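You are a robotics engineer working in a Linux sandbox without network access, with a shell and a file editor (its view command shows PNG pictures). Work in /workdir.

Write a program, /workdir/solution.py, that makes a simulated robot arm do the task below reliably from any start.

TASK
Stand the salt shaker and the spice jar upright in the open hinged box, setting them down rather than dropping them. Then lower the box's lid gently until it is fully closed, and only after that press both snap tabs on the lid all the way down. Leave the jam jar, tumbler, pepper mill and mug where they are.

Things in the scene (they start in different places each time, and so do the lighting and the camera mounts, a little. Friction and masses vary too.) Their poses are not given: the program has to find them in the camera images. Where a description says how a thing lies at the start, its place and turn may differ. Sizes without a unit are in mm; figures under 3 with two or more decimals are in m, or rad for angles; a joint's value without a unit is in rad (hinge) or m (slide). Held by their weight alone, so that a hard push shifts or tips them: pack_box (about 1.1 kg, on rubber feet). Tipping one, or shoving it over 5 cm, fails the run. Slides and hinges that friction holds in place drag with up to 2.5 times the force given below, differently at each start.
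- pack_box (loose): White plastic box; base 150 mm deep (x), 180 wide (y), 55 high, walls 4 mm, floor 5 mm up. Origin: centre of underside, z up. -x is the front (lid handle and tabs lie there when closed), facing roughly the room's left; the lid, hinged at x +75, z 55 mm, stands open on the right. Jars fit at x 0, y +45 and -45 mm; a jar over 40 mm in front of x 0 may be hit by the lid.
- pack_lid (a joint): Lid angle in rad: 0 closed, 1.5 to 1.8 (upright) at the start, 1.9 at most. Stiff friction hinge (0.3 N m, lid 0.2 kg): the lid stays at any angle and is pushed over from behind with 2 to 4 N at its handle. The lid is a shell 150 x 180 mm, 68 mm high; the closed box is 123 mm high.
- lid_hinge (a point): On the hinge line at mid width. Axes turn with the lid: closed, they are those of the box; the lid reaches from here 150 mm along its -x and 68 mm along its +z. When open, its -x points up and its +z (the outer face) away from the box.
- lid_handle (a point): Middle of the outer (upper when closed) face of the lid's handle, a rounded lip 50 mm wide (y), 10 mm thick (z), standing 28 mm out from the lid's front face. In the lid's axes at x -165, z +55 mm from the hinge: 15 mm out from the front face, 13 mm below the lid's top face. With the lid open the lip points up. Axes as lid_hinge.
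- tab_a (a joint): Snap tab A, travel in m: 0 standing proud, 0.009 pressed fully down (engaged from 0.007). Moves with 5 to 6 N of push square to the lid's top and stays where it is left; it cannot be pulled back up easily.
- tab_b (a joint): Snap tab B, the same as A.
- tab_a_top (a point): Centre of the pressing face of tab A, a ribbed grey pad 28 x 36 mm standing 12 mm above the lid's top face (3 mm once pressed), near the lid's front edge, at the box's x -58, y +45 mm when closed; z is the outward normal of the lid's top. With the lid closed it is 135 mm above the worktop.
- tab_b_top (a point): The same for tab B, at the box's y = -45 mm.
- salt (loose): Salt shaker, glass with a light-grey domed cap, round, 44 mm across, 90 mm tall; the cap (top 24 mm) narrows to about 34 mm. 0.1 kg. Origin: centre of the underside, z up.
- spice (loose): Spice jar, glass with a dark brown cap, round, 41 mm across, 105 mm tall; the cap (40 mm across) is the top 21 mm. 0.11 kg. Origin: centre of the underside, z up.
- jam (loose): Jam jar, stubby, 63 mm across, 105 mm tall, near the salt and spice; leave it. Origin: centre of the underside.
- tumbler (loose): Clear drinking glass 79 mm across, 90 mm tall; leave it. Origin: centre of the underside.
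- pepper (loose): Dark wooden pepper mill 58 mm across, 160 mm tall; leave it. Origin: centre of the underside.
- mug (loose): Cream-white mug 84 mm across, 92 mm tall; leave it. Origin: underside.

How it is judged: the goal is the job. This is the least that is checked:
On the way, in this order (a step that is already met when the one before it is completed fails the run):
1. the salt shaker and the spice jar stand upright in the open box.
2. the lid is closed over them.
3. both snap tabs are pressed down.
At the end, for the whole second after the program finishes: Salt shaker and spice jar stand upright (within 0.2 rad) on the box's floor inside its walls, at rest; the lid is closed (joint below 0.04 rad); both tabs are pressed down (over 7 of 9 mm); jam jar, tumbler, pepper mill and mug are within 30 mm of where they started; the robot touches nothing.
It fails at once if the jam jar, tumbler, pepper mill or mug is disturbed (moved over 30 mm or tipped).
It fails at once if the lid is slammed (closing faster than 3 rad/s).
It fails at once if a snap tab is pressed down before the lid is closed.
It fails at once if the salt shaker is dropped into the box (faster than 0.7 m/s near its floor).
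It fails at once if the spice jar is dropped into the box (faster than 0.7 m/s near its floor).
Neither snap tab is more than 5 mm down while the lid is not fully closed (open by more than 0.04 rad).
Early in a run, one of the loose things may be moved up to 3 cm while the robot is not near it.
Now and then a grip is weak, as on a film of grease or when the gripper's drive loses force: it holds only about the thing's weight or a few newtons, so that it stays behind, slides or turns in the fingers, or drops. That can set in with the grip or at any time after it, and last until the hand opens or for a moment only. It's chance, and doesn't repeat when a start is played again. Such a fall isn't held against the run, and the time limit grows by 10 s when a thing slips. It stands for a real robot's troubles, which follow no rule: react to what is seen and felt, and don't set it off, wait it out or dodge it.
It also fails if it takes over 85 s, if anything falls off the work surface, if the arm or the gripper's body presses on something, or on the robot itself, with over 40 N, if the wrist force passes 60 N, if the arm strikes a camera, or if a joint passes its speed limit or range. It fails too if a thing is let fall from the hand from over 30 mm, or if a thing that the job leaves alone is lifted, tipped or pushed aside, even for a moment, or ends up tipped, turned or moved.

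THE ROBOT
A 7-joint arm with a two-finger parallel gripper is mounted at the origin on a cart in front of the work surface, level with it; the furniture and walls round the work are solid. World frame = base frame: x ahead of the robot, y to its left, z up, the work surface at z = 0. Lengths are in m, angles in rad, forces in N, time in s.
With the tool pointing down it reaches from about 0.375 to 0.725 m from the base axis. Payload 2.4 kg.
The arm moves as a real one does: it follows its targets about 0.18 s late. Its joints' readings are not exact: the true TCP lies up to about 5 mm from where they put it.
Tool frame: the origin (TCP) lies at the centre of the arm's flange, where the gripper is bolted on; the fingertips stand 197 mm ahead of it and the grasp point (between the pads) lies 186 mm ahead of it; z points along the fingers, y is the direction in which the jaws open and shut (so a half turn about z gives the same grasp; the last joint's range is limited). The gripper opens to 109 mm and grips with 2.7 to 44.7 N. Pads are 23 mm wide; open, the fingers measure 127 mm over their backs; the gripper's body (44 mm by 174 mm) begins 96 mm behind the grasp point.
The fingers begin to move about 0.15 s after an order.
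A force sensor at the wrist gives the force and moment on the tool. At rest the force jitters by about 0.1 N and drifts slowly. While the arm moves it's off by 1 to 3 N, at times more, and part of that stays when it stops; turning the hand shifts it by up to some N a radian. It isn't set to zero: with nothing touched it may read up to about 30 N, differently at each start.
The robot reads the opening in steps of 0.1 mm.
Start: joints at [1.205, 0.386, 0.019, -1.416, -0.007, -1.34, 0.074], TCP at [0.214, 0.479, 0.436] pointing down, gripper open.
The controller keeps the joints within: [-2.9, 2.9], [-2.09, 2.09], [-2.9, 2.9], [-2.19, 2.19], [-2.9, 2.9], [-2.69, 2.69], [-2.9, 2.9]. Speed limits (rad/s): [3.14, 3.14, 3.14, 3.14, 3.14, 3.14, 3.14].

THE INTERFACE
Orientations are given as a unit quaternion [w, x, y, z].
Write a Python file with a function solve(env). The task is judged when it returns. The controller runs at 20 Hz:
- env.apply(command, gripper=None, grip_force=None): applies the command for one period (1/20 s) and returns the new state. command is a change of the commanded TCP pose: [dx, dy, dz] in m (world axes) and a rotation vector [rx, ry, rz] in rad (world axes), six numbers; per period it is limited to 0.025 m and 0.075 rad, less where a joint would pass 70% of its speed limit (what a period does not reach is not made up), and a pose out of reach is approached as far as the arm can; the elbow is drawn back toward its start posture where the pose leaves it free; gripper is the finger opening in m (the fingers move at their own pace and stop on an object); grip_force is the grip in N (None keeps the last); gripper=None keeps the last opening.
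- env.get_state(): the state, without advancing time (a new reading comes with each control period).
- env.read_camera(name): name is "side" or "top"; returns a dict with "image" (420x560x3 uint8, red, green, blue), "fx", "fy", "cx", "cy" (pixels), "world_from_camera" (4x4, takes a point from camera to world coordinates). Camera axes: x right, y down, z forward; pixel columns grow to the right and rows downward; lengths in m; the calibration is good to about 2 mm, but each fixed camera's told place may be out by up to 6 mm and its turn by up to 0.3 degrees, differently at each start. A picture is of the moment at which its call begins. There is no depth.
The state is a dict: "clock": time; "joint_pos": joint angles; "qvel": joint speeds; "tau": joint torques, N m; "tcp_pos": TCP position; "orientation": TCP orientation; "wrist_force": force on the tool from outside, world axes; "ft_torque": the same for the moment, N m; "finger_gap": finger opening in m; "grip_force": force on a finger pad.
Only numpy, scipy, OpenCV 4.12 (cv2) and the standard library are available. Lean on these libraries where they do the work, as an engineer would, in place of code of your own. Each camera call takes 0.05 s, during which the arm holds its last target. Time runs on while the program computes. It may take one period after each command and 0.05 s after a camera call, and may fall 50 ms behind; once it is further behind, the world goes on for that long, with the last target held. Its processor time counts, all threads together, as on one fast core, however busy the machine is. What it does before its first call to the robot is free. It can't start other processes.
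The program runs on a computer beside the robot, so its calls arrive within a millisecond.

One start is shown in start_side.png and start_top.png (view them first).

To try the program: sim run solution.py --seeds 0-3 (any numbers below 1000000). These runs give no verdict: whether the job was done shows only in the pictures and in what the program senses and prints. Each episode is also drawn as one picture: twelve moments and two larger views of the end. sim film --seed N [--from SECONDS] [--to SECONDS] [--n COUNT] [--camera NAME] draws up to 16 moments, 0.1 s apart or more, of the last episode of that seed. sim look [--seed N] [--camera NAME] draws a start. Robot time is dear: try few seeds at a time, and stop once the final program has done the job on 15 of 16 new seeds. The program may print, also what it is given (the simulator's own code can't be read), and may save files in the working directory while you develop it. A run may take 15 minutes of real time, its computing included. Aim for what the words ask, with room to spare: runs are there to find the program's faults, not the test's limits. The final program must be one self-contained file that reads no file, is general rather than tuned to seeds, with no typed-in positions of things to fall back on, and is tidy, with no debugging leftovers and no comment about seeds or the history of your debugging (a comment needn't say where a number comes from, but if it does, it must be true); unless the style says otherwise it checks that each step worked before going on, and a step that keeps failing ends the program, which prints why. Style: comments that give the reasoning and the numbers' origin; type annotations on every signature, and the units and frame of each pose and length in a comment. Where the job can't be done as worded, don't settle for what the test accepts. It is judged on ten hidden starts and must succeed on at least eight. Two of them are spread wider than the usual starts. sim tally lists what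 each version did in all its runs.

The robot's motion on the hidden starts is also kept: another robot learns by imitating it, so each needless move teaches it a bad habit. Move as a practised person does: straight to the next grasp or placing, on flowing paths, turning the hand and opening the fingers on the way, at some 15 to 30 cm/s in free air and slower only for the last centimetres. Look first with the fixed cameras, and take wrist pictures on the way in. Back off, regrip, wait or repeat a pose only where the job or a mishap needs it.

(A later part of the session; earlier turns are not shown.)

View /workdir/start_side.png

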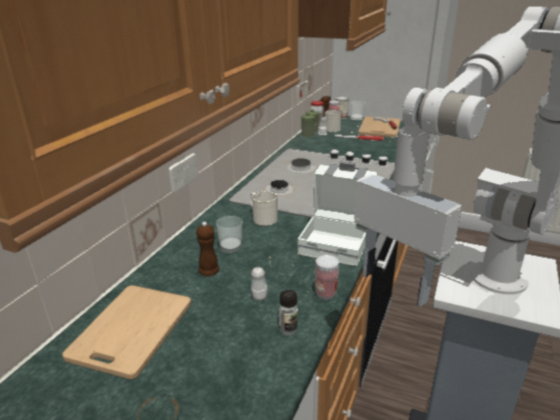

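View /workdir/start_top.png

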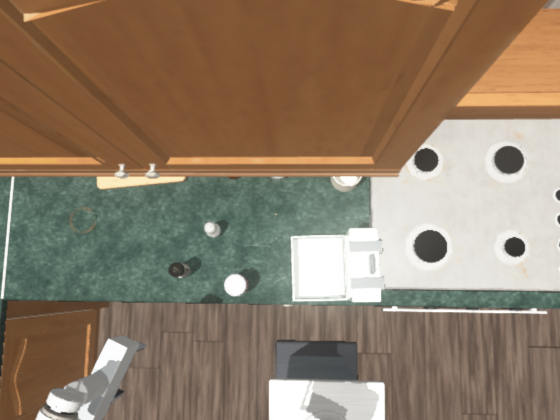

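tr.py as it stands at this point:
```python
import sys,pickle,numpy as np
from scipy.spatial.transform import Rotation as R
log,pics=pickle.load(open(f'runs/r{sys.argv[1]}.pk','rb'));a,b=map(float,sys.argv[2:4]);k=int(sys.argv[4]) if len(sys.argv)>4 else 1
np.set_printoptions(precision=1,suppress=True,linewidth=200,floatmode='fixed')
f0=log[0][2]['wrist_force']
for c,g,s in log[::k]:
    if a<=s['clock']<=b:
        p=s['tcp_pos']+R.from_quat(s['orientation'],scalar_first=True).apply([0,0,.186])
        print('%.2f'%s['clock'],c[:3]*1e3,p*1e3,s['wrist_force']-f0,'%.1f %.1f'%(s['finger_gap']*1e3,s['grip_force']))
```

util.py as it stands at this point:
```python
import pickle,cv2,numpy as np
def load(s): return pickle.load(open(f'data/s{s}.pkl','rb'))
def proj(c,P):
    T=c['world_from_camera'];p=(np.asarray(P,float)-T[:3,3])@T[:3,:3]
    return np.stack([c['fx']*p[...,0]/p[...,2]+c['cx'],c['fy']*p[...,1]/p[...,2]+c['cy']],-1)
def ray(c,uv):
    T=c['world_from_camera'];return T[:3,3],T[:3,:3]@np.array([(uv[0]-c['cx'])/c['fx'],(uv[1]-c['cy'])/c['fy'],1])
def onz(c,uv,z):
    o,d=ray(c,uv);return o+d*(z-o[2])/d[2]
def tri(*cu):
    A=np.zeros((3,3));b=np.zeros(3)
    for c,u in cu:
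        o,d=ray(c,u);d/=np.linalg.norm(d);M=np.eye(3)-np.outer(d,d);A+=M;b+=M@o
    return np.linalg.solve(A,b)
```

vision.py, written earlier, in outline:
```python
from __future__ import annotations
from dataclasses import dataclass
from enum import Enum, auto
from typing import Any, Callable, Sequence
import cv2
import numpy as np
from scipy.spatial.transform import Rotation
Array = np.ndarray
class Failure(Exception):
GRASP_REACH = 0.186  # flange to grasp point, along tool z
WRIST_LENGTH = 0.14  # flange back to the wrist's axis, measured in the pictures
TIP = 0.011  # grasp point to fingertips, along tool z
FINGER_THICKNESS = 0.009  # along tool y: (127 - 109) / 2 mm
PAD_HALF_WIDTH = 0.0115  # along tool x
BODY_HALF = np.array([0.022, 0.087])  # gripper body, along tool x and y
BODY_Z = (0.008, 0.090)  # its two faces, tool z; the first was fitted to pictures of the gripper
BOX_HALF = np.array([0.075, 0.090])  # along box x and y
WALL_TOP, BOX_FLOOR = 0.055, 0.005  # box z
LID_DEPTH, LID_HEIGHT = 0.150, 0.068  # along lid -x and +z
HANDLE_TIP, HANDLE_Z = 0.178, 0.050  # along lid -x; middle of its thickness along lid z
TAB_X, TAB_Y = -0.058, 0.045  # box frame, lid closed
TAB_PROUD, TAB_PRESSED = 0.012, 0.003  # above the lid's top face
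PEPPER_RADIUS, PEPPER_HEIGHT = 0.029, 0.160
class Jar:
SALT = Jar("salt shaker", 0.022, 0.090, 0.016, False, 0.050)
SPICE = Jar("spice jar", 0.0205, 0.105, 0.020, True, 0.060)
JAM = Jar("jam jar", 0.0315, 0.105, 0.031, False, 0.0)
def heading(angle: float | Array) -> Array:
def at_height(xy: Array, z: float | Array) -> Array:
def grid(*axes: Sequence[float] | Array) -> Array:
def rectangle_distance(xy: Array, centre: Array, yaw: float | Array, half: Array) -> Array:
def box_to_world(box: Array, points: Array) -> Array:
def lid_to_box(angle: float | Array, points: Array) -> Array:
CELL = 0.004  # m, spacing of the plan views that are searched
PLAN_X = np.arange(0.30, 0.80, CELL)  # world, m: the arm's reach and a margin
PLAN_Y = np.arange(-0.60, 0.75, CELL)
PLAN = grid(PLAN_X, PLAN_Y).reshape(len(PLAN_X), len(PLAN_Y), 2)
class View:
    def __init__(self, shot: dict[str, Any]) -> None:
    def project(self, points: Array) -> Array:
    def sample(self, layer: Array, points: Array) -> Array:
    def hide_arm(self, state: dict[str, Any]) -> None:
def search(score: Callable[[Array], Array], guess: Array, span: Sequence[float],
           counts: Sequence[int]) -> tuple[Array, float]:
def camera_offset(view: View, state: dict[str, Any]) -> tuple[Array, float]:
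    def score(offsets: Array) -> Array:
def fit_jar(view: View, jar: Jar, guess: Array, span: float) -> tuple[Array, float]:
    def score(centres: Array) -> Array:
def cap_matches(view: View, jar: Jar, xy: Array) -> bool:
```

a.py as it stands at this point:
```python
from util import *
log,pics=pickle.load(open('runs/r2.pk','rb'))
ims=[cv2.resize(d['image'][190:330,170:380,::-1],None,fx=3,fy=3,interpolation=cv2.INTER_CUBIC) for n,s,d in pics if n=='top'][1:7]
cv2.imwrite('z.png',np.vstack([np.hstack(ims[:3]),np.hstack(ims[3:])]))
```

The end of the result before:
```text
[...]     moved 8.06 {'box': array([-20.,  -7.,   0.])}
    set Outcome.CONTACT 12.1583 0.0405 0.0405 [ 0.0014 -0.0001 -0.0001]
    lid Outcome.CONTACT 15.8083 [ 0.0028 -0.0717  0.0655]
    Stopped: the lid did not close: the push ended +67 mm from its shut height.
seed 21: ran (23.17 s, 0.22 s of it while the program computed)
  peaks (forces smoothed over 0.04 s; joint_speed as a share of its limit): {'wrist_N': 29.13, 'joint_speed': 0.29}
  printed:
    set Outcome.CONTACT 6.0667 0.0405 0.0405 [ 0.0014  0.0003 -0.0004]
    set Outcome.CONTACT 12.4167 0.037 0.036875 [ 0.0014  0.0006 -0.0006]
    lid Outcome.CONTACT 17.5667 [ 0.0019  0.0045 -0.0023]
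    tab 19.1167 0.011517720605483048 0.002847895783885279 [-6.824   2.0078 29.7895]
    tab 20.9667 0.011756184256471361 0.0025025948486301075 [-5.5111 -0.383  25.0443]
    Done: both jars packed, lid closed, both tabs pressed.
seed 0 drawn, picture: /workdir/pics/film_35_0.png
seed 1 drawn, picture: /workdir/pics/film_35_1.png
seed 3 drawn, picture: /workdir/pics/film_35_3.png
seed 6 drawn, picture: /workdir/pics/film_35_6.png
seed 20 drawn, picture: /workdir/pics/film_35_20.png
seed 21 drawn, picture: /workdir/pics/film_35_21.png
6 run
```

```bash
cd /workdir; python3 tr.py 20 14.4 16.2; echo;  python3 tr.py 0 8.4 11.5; echo; python3 tr.py 1 7.9 9.2; python3 tr.py 6 14.9 17.7 2; sim film --seed 20 --from 14.4 --to 16.2 --n 8 --camera side
```

View /workdir/pics/film_35_20.png

```text
14.41 [-0.0  3.2  1.7] [ 475.3 -140.0  202.7] [-2.5 -1.4 -0.3] 0.5 0.0
14.46 [-0.0  3.0  1.7] [ 475.3 -139.0  198.9] [-2.2 -1.5  0.1] 0.5 0.0
14.51 [-0.0  3.1  1.6] [ 475.1 -137.3  196.9] [-2.4 -0.7 -0.3] 0.5 0.0
14.56 [-0.0  3.1  1.6] [ 475.2 -134.7  195.8] [-2.7 -1.6 -0.3] 0.5 0.0
14.61 [-0.0  3.2  1.5] [ 475.2 -131.9  195.2] [-2.7 -1.1 -0.6] 0.5 0.0
14.66 [-0.0  3.2  1.4] [ 475.4 -128.9  195.5] [-2.5 -1.3  0.1] 0.5 0.0
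14.71 [-0.0  3.3  1.4] [ 475.5 -125.8  196.5] [-2.2 -1.2  0.4] 0.5 0.0
14.76 [-0.0  4.4  1.7] [ 475.4 -122.6  197.9] [-2.1 -1.8  0.1] 0.5 0.0
14.81 [-0.1  6.2  2.1] [ 475.5 -121.1  199.3] [-3.2 -3.6 -1.5] 0.5 0.3
14.86 [-0.1  6.7  1.9] [ 475.4 -119.8  201.0] [-2.0 -4.3 -2.7] 0.5 1.6
14.91 [-0.1  6.8  1.6] [ 475.0 -117.6  203.2] [-2.3 -8.3 -0.5] 0.5 3.2
14.96 [-0.1  6.9  1.3] [ 474.6 -112.8  205.5] [-2.8 -8.1  0.7] 0.5 3.2
15.01 [-0.1  6.9  0.9] [ 474.6 -106.8  207.3] [-2.5 -8.1 -0.9] 0.5 3.1
15.06 [-0.1  7.0  0.6] [ 474.6 -100.4  208.8] [-1.9 -7.4  0.6] 0.5 3.0
15.11 [-0.1  7.0  0.2] [474.7 -93.6 210.1] [-3.4 -7.4 -1.0] 0.5 2.8
15.16 [-0.1  7.0 -0.1] [474.7 -86.5 211.0] [-3.4 -7.6 -0.1] 0.5 2.7
15.21 [-0.1  7.0 -0.4] [474.7 -79.4 211.7] [-2.5 -6.6 -0.4] 0.5 2.6
15.26 [-0.1  7.0 -0.8] [474.7 -72.4 212.0] [-1.7 -7.1 -1.5] 0.5 2.7
15.31 [-0.1  6.9 -1.1] [474.5 -65.5 212.1] [-2.1 -6.1 -0.8] 0.5 2.7
15.36 [-0.1  6.9 -1.4] [474.3 -58.6 211.8] [-2.8 -6.5  0.6] 0.5 2.8
15.41 [-0.1  6.8 -1.8] [474.3 -51.7 211.2] [-1.4 -5.9  0.8] 0.5 2.7
15.46 [-0.1  6.7 -2.1] [474.3 -44.7 210.2] [-2.8 -6.4  0.3] 0.5 2.7
15.51 [-0.1  6.6 -2.4] [474.2 -37.8 208.9] [-2.6 -5.7 -0.2] 0.5 2.7
15.56 [-0.1  6.5 -2.7] [474.2 -30.9 207.2] [-2.6 -5.1 -1.6] 0.5 2.6
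15.61 [-0.1  6.3 -3.0] [474.0 -24.1 205.4] [-2.6 -6.3 -1.1] 0.5 2.5
15.66 [-0.1  6.2 -3.3] [473.6 -17.3 203.6] [-1.4 -6.6 -2.0] 0.5 2.5
15.71 [-0.1  6.0 -3.6] [473.6 -11.6 202.0] [-2.1 -7.8  5.6] 0.5 3.7
15.76 [-0.1  5.8 -3.9] [474.1  -8.2 201.2] [ -4.0 -12.3  12.2] 0.5 5.9
15.81 [ 0.0  0.0 16.9] [474.8  -4.9 199.5] [ -2.9 -13.2  12.8] 0.5 6.6
15.86 [0.0 0.0 1.1] [474.9   0.3 198.7] [ -2.4 -11.5  13.2] 0.5 6.5
15.91 [0.0 0.0 3.4] [474.8   4.6 199.9] [ -1.6 -10.7  10.9] 0.5 5.8
15.96 [0.0 0.0 5.5] [474.7   8.6 201.4] [-1.3 -8.3  4.0] 0.5 4.1
16.01 [0.0 0.0 6.0] [474.4  12.3 203.1] [-0.3 -6.1 -2.9] 0.5 2.6
16.06 [0.0 0.0 6.0] [473.2  15.2 206.0] [-3.1 -3.5 -2.9] 0.5 1.5
16.11 [0.0 0.0 6.0] [472.4  16.9 210.3] [-2.5 -4.2 -3.2] 0.5 1.6
16.16 [0.0 0.0 6.0] [471.6  17.9 215.5] [-1.9 -4.4 -3.8] 0.5 1.6

8.42 [-2.0  5.6 -6.2] [431.1 234.2 161.8] [-2.2  0.1  1.0] 74.0 0.0
8.47 [-1.2  3.3 -8.6] [427.5 244.2 159.9] [-3.0  0.3  0.4] 74.0 0.0
8.52 [-0.4  1.0 -8.6] [424.8 252.9 156.8] [-3.1  1.6  0.6] 74.0 0.0
8.57 [-0.0  0.0 -8.0] [424.0 260.3 151.8] [-1.5  0.5 -0.1] 74.0 0.0
8.62 [ 0.0  0.0 -8.0] [422.5 264.7 145.0] [-2.1 -0.5 -0.3] 74.0 0.0
8.67 [ 0.0  0.0 -8.0] [421.1 267.1 137.5] [-1.9 -0.4 -0.7] 74.0 0.0
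8.72 [ 0.0  0.0 -8.0] [420.0 268.7 129.8] [-1.7  0.1  1.2] 74.0 0.0
8.77 [ 0.0  0.0 -8.0] [419.2 269.6 121.9] [-0.7  0.5 -0.2] 74.0 0.0
8.82 [ 0.0  0.0 -8.0] [419.0 270.1 114.0] [-2.0  0.7 -1.0] 74.0 0.0
8.87 [ 0.0  0.0 -7.6] [419.0 270.3 106.1] [-2.6  0.3 -0.8] 74.0 0.0
8.92 [ 0.0  0.0 -6.1] [419.0 270.4  98.1] [-2.4  0.2  0.7] 74.0 0.0
8.97 [ 0.0  0.0 -5.4] [419.0 270.4  90.5] [-2.5 -0.9  0.8] 74.0 0.0
9.02 [ 0.0  0.0 -3.3] [419.0 270.4  83.4] [-2.2  0.1  0.2] 74.0 0.0
9.07 [ 0.0  0.0 -1.0] [418.9 270.3  77.1] [-2.6 -0.3 -0.1] 74.0 0.0
9.12 [0.0 0.0 0.0] [418.8 270.2  72.0] [-2.3 -0.2 -0.1] 74.0 0.0
9.17 [0.0 0.0 0.0] [418.6 270.0  68.2] [-1.7  0.2 -0.5] 74.0 0.0
9.22 [0.0 0.0 0.0] [418.6 269.9  65.7] [-2.2 -0.4 -0.5] 74.0 0.0
9.27 [0.0 0.0 0.0] [418.5 269.7  64.2] [-1.5  0.2  0.1] 74.0 0.0
9.37 [0.0 0.0 0.0] [418.5 269.6  62.6] [-1.6  0.3 -0.1] 74.0 0.0
9.42 [0.0 0.0 0.0] [418.4 269.6  62.2] [-1.8  0.3  0.0] 70.8 0.0
9.47 [0.0 0.0 0.0] [418.4 269.5  61.9] [-1.8  0.0  0.1] 64.9 0.0
9.52 [0.0 0.0 0.0] [418.3 269.5  61.7] [-1.9  0.1 -0.2] 58.1 0.0
9.57 [0.0 0.0 0.0] [418.3 269.5  61.6] [-1.8  0.2  0.1] 50.9 0.0
9.62 [0.0 0.0 0.0] [418.2 269.4  61.5] [-1.7  0.2  0.1] 43.6 0.0
9.67 [0.0 0.0 0.0] [418.1 269.4  61.5] [-2.3 -0.1  1.1] 40.5 18.0
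9.72 [0.0 0.0 1.1] [418.1 269.4  61.5] [-2.1  0.2  1.6] 40.5 18.0
9.77 [0.0 0.0 3.4] [418.1 269.4  61.5] [-2.2  0.3  1.2] 40.5 18.0
9.82 [0.0 0.0 5.6] [418.1 269.4  61.5] [-1.8  0.3  0.4] 40.5 18.0
9.87 [0.0 0.0 7.9] [417.5 269.0  61.9] [-1.9  0.2 -1.7] 40.6 6.9
9.92 [ 0.0  0.0 -3.1] [416.5 268.2  64.5] [-2.2  0.6 -1.6] 40.2 40.2
9.97 [ 0.0  0.0 -3.0] [416.1 267.7  68.3] [-3.7 -0.1 -1.4] 40.1 40.0
10.02 [ 0.0  0.0 -3.0] [417.1 268.3  70.8] [-2.4  0.7 -0.9] 40.1 40.0
10.07 [ 0.0  0.0 -3.0] [417.9 269.0  71.4] [-1.9  0.5 -0.8] 40.1 40.0
10.12 [ 0.0  0.0 -3.0] [418.4 269.5  71.4] [-1.5  0.4 -1.1] 40.1 40.0
10.17 [ 0.0  0.0 -3.0] [418.7 269.7  71.0] [-2.1  0.8 -0.4] 40.1 40.0
10.22 [ 0.0  0.0 -3.0] [419.0 270.1  69.3] [-2.4  0.5 -0.8] 40.1 40.0
10.27 [ 0.0  0.0 -3.0] [419.2 270.3  66.6] [-2.3  0.2 -1.2] 40.1 40.0
10.32 [ 0.0  0.0 -2.8] [419.2 270.3  64.0] [-1.7  1.0 17.9] 40.1 40.0
10.37 [ 0.0  0.0 12.9] [419.5 270.6  63.7] [-6.9 -0.6 34.7] 40.1 40.1
10.42 [0.0 0.0 0.0] [419.5 270.6  63.7] [-7.0 -0.6 31.9] 40.1 40.1
10.47 [0.0 0.0 0.0] [419.4 270.5  63.9] [-4.2  0.4 18.4] 40.1 40.0
10.52 [0.0 0.0 0.0] [420.0 270.9  63.3] [-2.3  0.9 -1.8] 43.4 0.0
10.57 [0.0 0.0 0.0] [419.6 270.0  63.6] [-1.9 -0.2  0.0] 49.2 0.0
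10.62 [0.0 0.0 1.1] [418.1 268.7  63.7] [-1.5 -0.4  1.1] 53.6 0.0
10.67 [0.0 0.0 3.4] [417.6 268.2  63.6] [-1.6  0.3  0.2] 55.1 0.0
10.72 [0.0 0.0 5.6] [417.5 268.1  64.0] [-1.8  0.1  0.1] 55.8 0.0
10.77 [0.0 0.0 7.9] [417.2 267.7  65.8] [-2.5 -0.0 -0.2] 55.9 0.0
10.82 [ 0.0  0.0 10.1] [417.0 267.4  69.3] [-2.5 -0.8 -0.8] 56.0 0.0
10.87 [ 0.0  0.0 11.0] [417.4 267.4  74.9] [-2.7 -0.4 -0.8] 56.0 0.0
10.92 [ 0.0  0.0 11.0] [417.9 267.5  82.2] [-1.0 -0.3 -0.8] 56.0 0.0
10.97 [-0.0  0.0 11.0] [418.2 267.4  90.9] [-1.5  0.5 -0.7] 56.0 0.0
11.02 [-0.7  0.7 11.2] [418.4 267.5 100.5] [-1.4 -0.3  0.1] 56.0 0.0
11.07 [-2.4  2.5 11.1] [418.4 267.7 110.7] [-1.1  0.2 -0.9] 56.0 0.0
11.12 [-4.3  4.5  9.4] [418.1 268.2 121.3] [-2.5 -1.0 -0.5] 56.0 0.0
11.17 [-6.3  6.5  7.4] [417.1 269.6 131.9] [-2.9  0.5 -0.4] 56.0 0.0
11.22 [-8.4  8.7  5.4] [414.9 272.3 142.0] [-2.5  0.6 -1.2] 56.0 0.0
11.27 [-9.2  9.5  4.0] [411.2 276.4 151.1] [-1.7 -0.4  1.0] 56.0 0.0
11.32 [-9.2  9.5  4.0] [406.0 282.2 158.9] [-2.0 -1.2  0.6] 56.0 0.0
11.37 [-9.2  9.5  4.0] [399.1 289.3 165.2] [-1.6 -0.8  0.2] 56.0 0.0
11.42 [-9.2  9.5  4.0] [391.0 297.5 170.6] [-1.5 -1.6 -1.5] 56.0 0.0
11.47 [-9.2  9.5  4.0] [382.3 306.2 175.5] [-1.5 -0.4 -1.6] 56.0 0.0

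7.91 [ 0.0  0.0 -2.1] [419.4 199.9  71.4] [1.8 2.7 0.3] 74.0 0.0
7.96 [ 0.0  0.0 -0.6] [419.2 199.9  65.6] [2.6 3.5 0.0] 74.0 0.0
8.01 [0.0 0.0 0.0] [419.2 199.7  61.0] [1.6 3.5 0.1] 74.0 0.0
8.06 [0.0 0.0 0.0] [419.2 199.3  57.7] [ 1.3  4.1 -0.2] 74.0 0.0
8.11 [0.0 0.0 0.0] [419.3 198.8  55.5] [ 2.1  3.1 -0.1] 74.0 0.0
8.16 [0.0 0.0 0.0] [419.4 198.4  54.1] [ 2.6  3.2 -0.2] 74.0 0.0
8.26 [0.0 0.0 0.0] [419.5 197.8  52.6] [ 1.9  3.0 -0.1] 74.0 0.0
8.31 [0.0 0.0 0.0] [419.5 197.5  52.2] [1.8 3.2 0.3] 70.8 0.0
8.36 [0.0 0.0 0.0] [419.6 197.3  51.9] [ 2.1  2.8 -0.1] 64.9 0.0
8.41 [0.0 0.0 0.0] [419.3 197.2  51.7] [1.6 3.1 0.4] 58.1 0.2
8.46 [0.0 0.0 0.0] [419.3 197.1  51.6] [1.5 3.1 0.5] 50.9 0.2
8.51 [0.0 0.0 0.0] [419.3 197.0  51.5] [1.6 3.0 0.6] 43.6 0.2
8.56 [0.0 0.0 0.0] [419.3 196.9  51.4] [1.5 3.0 0.4] 36.2 0.2
8.61 [0.0 0.0 0.0] [419.4 196.9  51.3] [ 2.0  3.4 -0.8] 31.6 16.0
8.66 [0.0 0.0 1.1] [419.5 196.8  51.2] [1.9 3.0 0.1] 31.6 16.0
8.71 [0.0 0.0 3.4] [419.5 196.7  51.2] [ 2.0  2.9 -0.3] 31.6 16.0
8.76 [0.0 0.0 5.6] [419.5 196.7  51.2] [ 2.1  3.2 -0.4] 31.6 15.9
8.81 [0.0 0.0 7.9] [418.5 196.3  51.9] [ 2.3  3.1 -1.7] 31.6 15.9
8.86 [ 0.0  0.0 10.1] [417.2 195.5  54.8] [ 1.9  2.3 -1.3] 31.6 15.9
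8.91 [ 0.0  0.0 11.0] [417.2 195.2  60.1] [ 1.0  2.6 -2.7] 31.6 15.9
8.96 [ 0.0  0.0 11.0] [418.1 195.3  67.4] [ 1.5  3.1 -1.5] 31.6 15.9
9.01 [ 0.0  0.0 11.0] [418.9 195.4  76.0] [ 1.6  2.8 -2.3] 31.6 15.9
9.06 [ 0.4 -1.0 11.2] [419.5 195.5  85.6] [ 3.2  2.4 -1.7] 31.6 15.9
9.11 [ 1.4 -3.3  9.9] [420.0 195.5  95.7] [ 1.9  2.4 -0.9] 31.6 15.9
9.16 [ 2.3 -5.5  7.0] [420.2 195.4 106.2] [ 2.0  3.2 -0.2] 31.6 15.9
14.94 [0.1 3.0 1.9] [ 516.8 -121.1  185.4] [-2.1  0.4 -0.2] 0.5 0.0
15.04 [0.1 3.1 1.7] [ 516.6 -115.2  187.4] [-2.3  0.1  0.6] 0.5 0.0
15.14 [0.3 5.6 2.7] [ 516.2 -111.5  190.5] [-0.8 -2.7 -2.6] 0.5 1.6
15.24 [0.3 6.6 2.4] [ 515.7 -108.0  195.3] [-1.4 -5.5 -0.8] 0.5 2.7
15.34 [0.3 6.8 1.8] [516.3 -97.5 200.8] [-2.1 -6.0 -0.1] 0.5 2.9
15.44 [0.3 6.9 1.1] [516.9 -85.3 205.2] [-2.9 -4.5 -1.6] 0.5 2.7
15.54 [0.3 7.0 0.4] [517.6 -71.7 208.4] [-2.6 -4.9 -1.0] 0.5 2.5
15.64 [ 0.3  7.0 -0.3] [518.3 -58.0 210.8] [-2.1 -4.2  1.3] 0.5 2.7
15.74 [ 0.3  6.9 -0.9] [518.9 -44.2 212.2] [-1.8 -4.6  3.2] 0.5 2.9
15.84 [ 0.3  6.8 -1.6] [519.8 -29.9 212.5] [-3.6 -5.2  2.9] 0.5 2.8
15.94 [ 0.3  6.6 -2.2] [520.7 -14.5 211.2] [-5.9 -4.1  4.2] 0.5 2.7
16.04 [ 0.3  6.4 -2.9] [521.5   1.3 208.2] [-5.9 -3.1  4.5] 0.5 2.5
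16.14 [ 0.3  6.1 -3.5] [522.3  16.8 203.2] [-6.4 -2.2  5.9] 0.5 2.8
16.24 [ 0.3  5.7 -4.1] [523.0  31.2 197.0] [-5.8 -1.7  5.7] 0.5 2.6
16.34 [ 0.2  5.3 -4.6] [523.6  44.2 189.8] [-5.3 -1.6  3.9] 0.5 2.3
16.44 [ 0.2  4.8 -5.1] [524.2  56.5 181.2] [-4.6 -0.1  5.1] 0.5 2.2
16.54 [ 0.2  3.5 -4.4] [524.7  68.2 171.2] [-4.6 -0.9  3.8] 0.5 1.9
16.64 [ 0.1  1.9 -2.7] [525.1  77.3 161.6] [-3.8 -1.5  3.7] 0.5 1.8
16.74 [ 0.1  1.2 -1.8] [525.4  83.9 153.7] [-3.4 -1.0  2.7] 0.5 1.6
16.84 [ 0.0  0.7 -1.2] [525.5  87.7 148.3] [-4.3  1.1  4.0] 0.5 1.9
16.94 [ 0.0  0.6 -1.1] [525.6  90.0 144.6] [-4.9  2.2  5.3] 0.5 2.3
17.04 [ 0.0  0.6 -1.1] [525.7  91.7 141.9] [-5.7  2.9  5.2] 0.5 2.6
17.14 [ 0.0  0.6 -1.1] [525.8  93.1 139.6] [-5.5  4.1  5.7] 0.5 2.6
17.24 [ 0.0  0.0 -1.3] [525.8  94.4 137.3] [-5.7  4.2  5.8] 0.5 2.6
17.34 [ 0.0  0.0 -1.3] [525.9  95.7 135.0] [-6.1  5.0  5.6] 0.5 2.8
17.44 [ 0.0  0.0 -1.3] [526.1  96.6 132.7] [-5.4  5.7  6.3] 0.5 3.1
17.54 [ 0.0  0.0 -1.3] [526.2  97.0 131.6] [-7.9  5.8 18.3] 0.5 9.1
17.64 [0.0 0.0 1.1] [526.3  97.0 131.6] [-9.7  5.7 22.8] 0.5 11.3
picture: /workdir/pics/part_1_20.png
```

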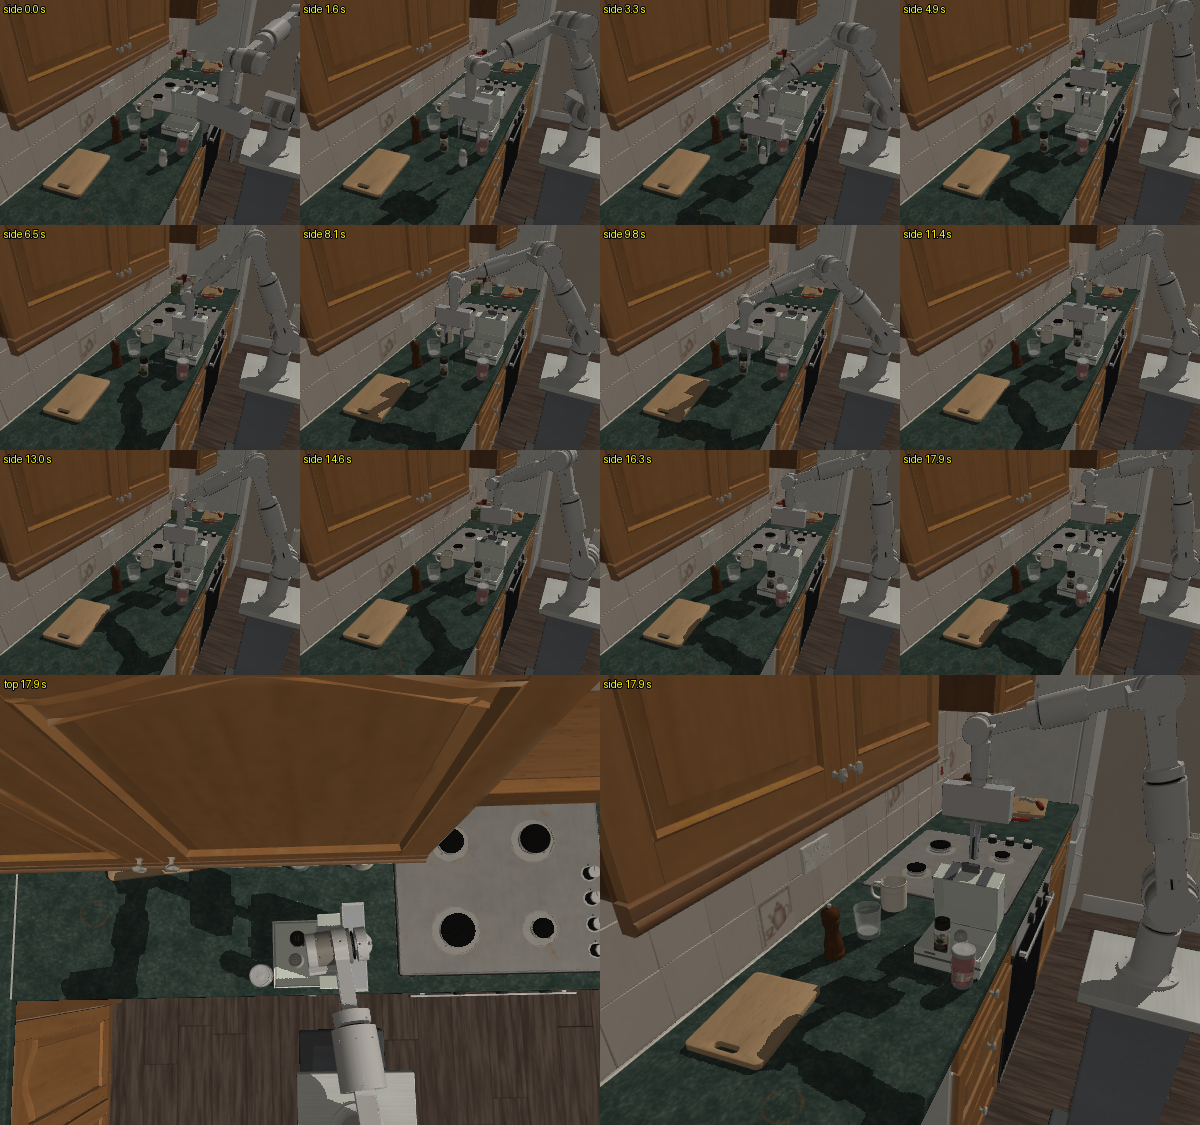

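View /workdir/pics/part_1_20.png

```bash
cd /workdir; sim film --seed 6 --from 14.9 --to 16.6 --n 8 --camera side; cat > a.py <<'E'
from util import *
from vision import *
for s in (0,1,3,6,20,21):
  log,pics=pickle.load(open(f'runs/r{s}.pk','rb'))
  tops=[(st,d) for n,st,d in pics if n=='top']
  v=View(tops[-2][1]);b=find_box(View(tops[0][1]))[0];b=fit_box(v,b,.036,.12)[0]
  print(s,b,fit_box(View(tops[-1][1]),b,.06,.12))
E
python3 a.py
```

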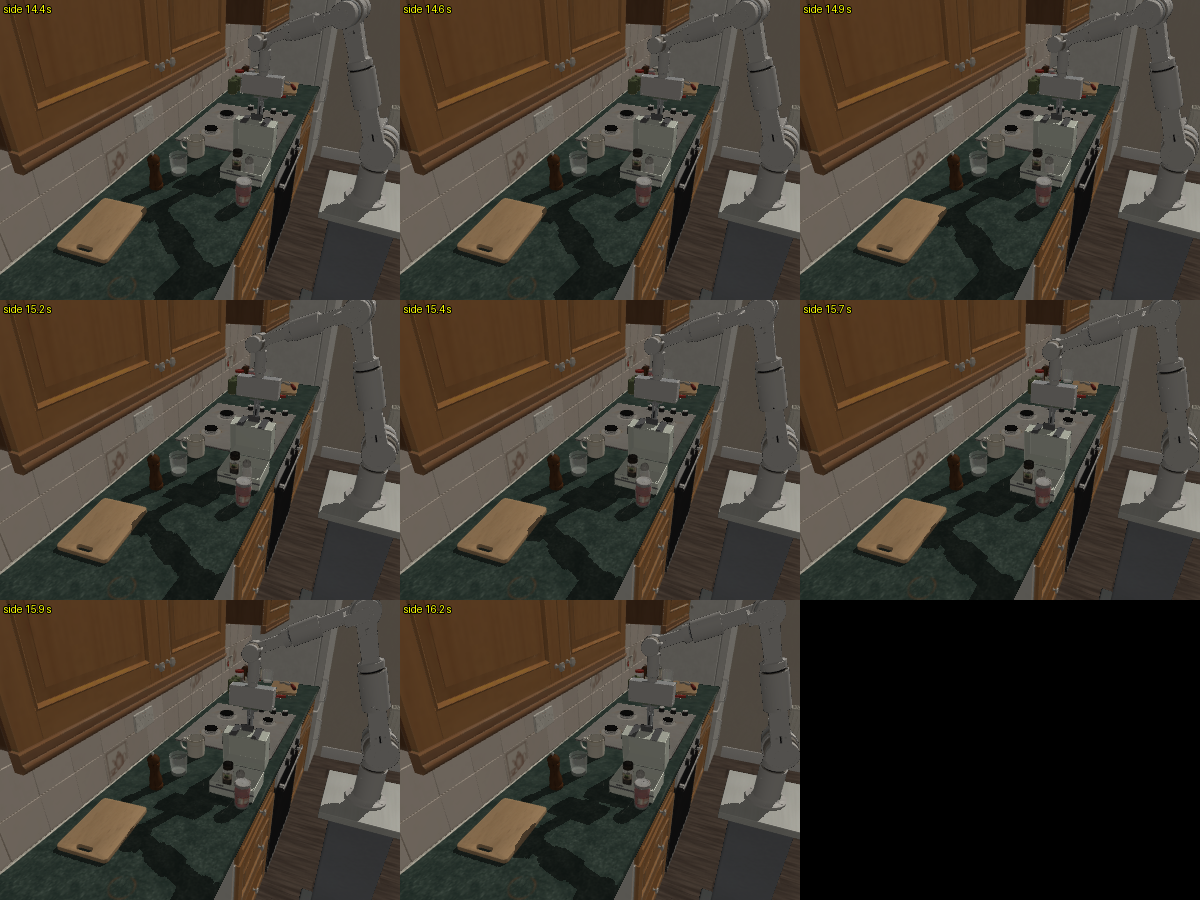

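```text
picture: /workdir/pics/part_2_6.png
0 [ 0.48114545  0.01694545 -1.77079633] (array([ 0.49064545,  0.01698712, -1.77996299]), 0.14618352055549622)
1 [ 0.50130455  0.08960455 -1.38746299] (array([ 0.50380455,  0.06306288, -1.38746299]), 0.1868080198764801)
3 [ 0.48514545  0.05069545 -1.54746299] (array([ 0.48618712,  0.02569545, -1.6910741 ]), 0.15181802213191986)
6 [ 0.52405455  0.05060455 -1.61774077] (array([ 0.48105455,  0.10110455, -1.54440744]), 0.14945684373378754)
20 [ 0.47055909  0.02146818 -1.56801855] (array([ 0.46701742,  0.09209318, -1.60829633]), 0.22182002663612366)
21 [ 0.50685455  0.00785455 -1.73079633] (array([ 0.50789621, -0.04756212, -1.73079633]), 0.12364938110113144)
```

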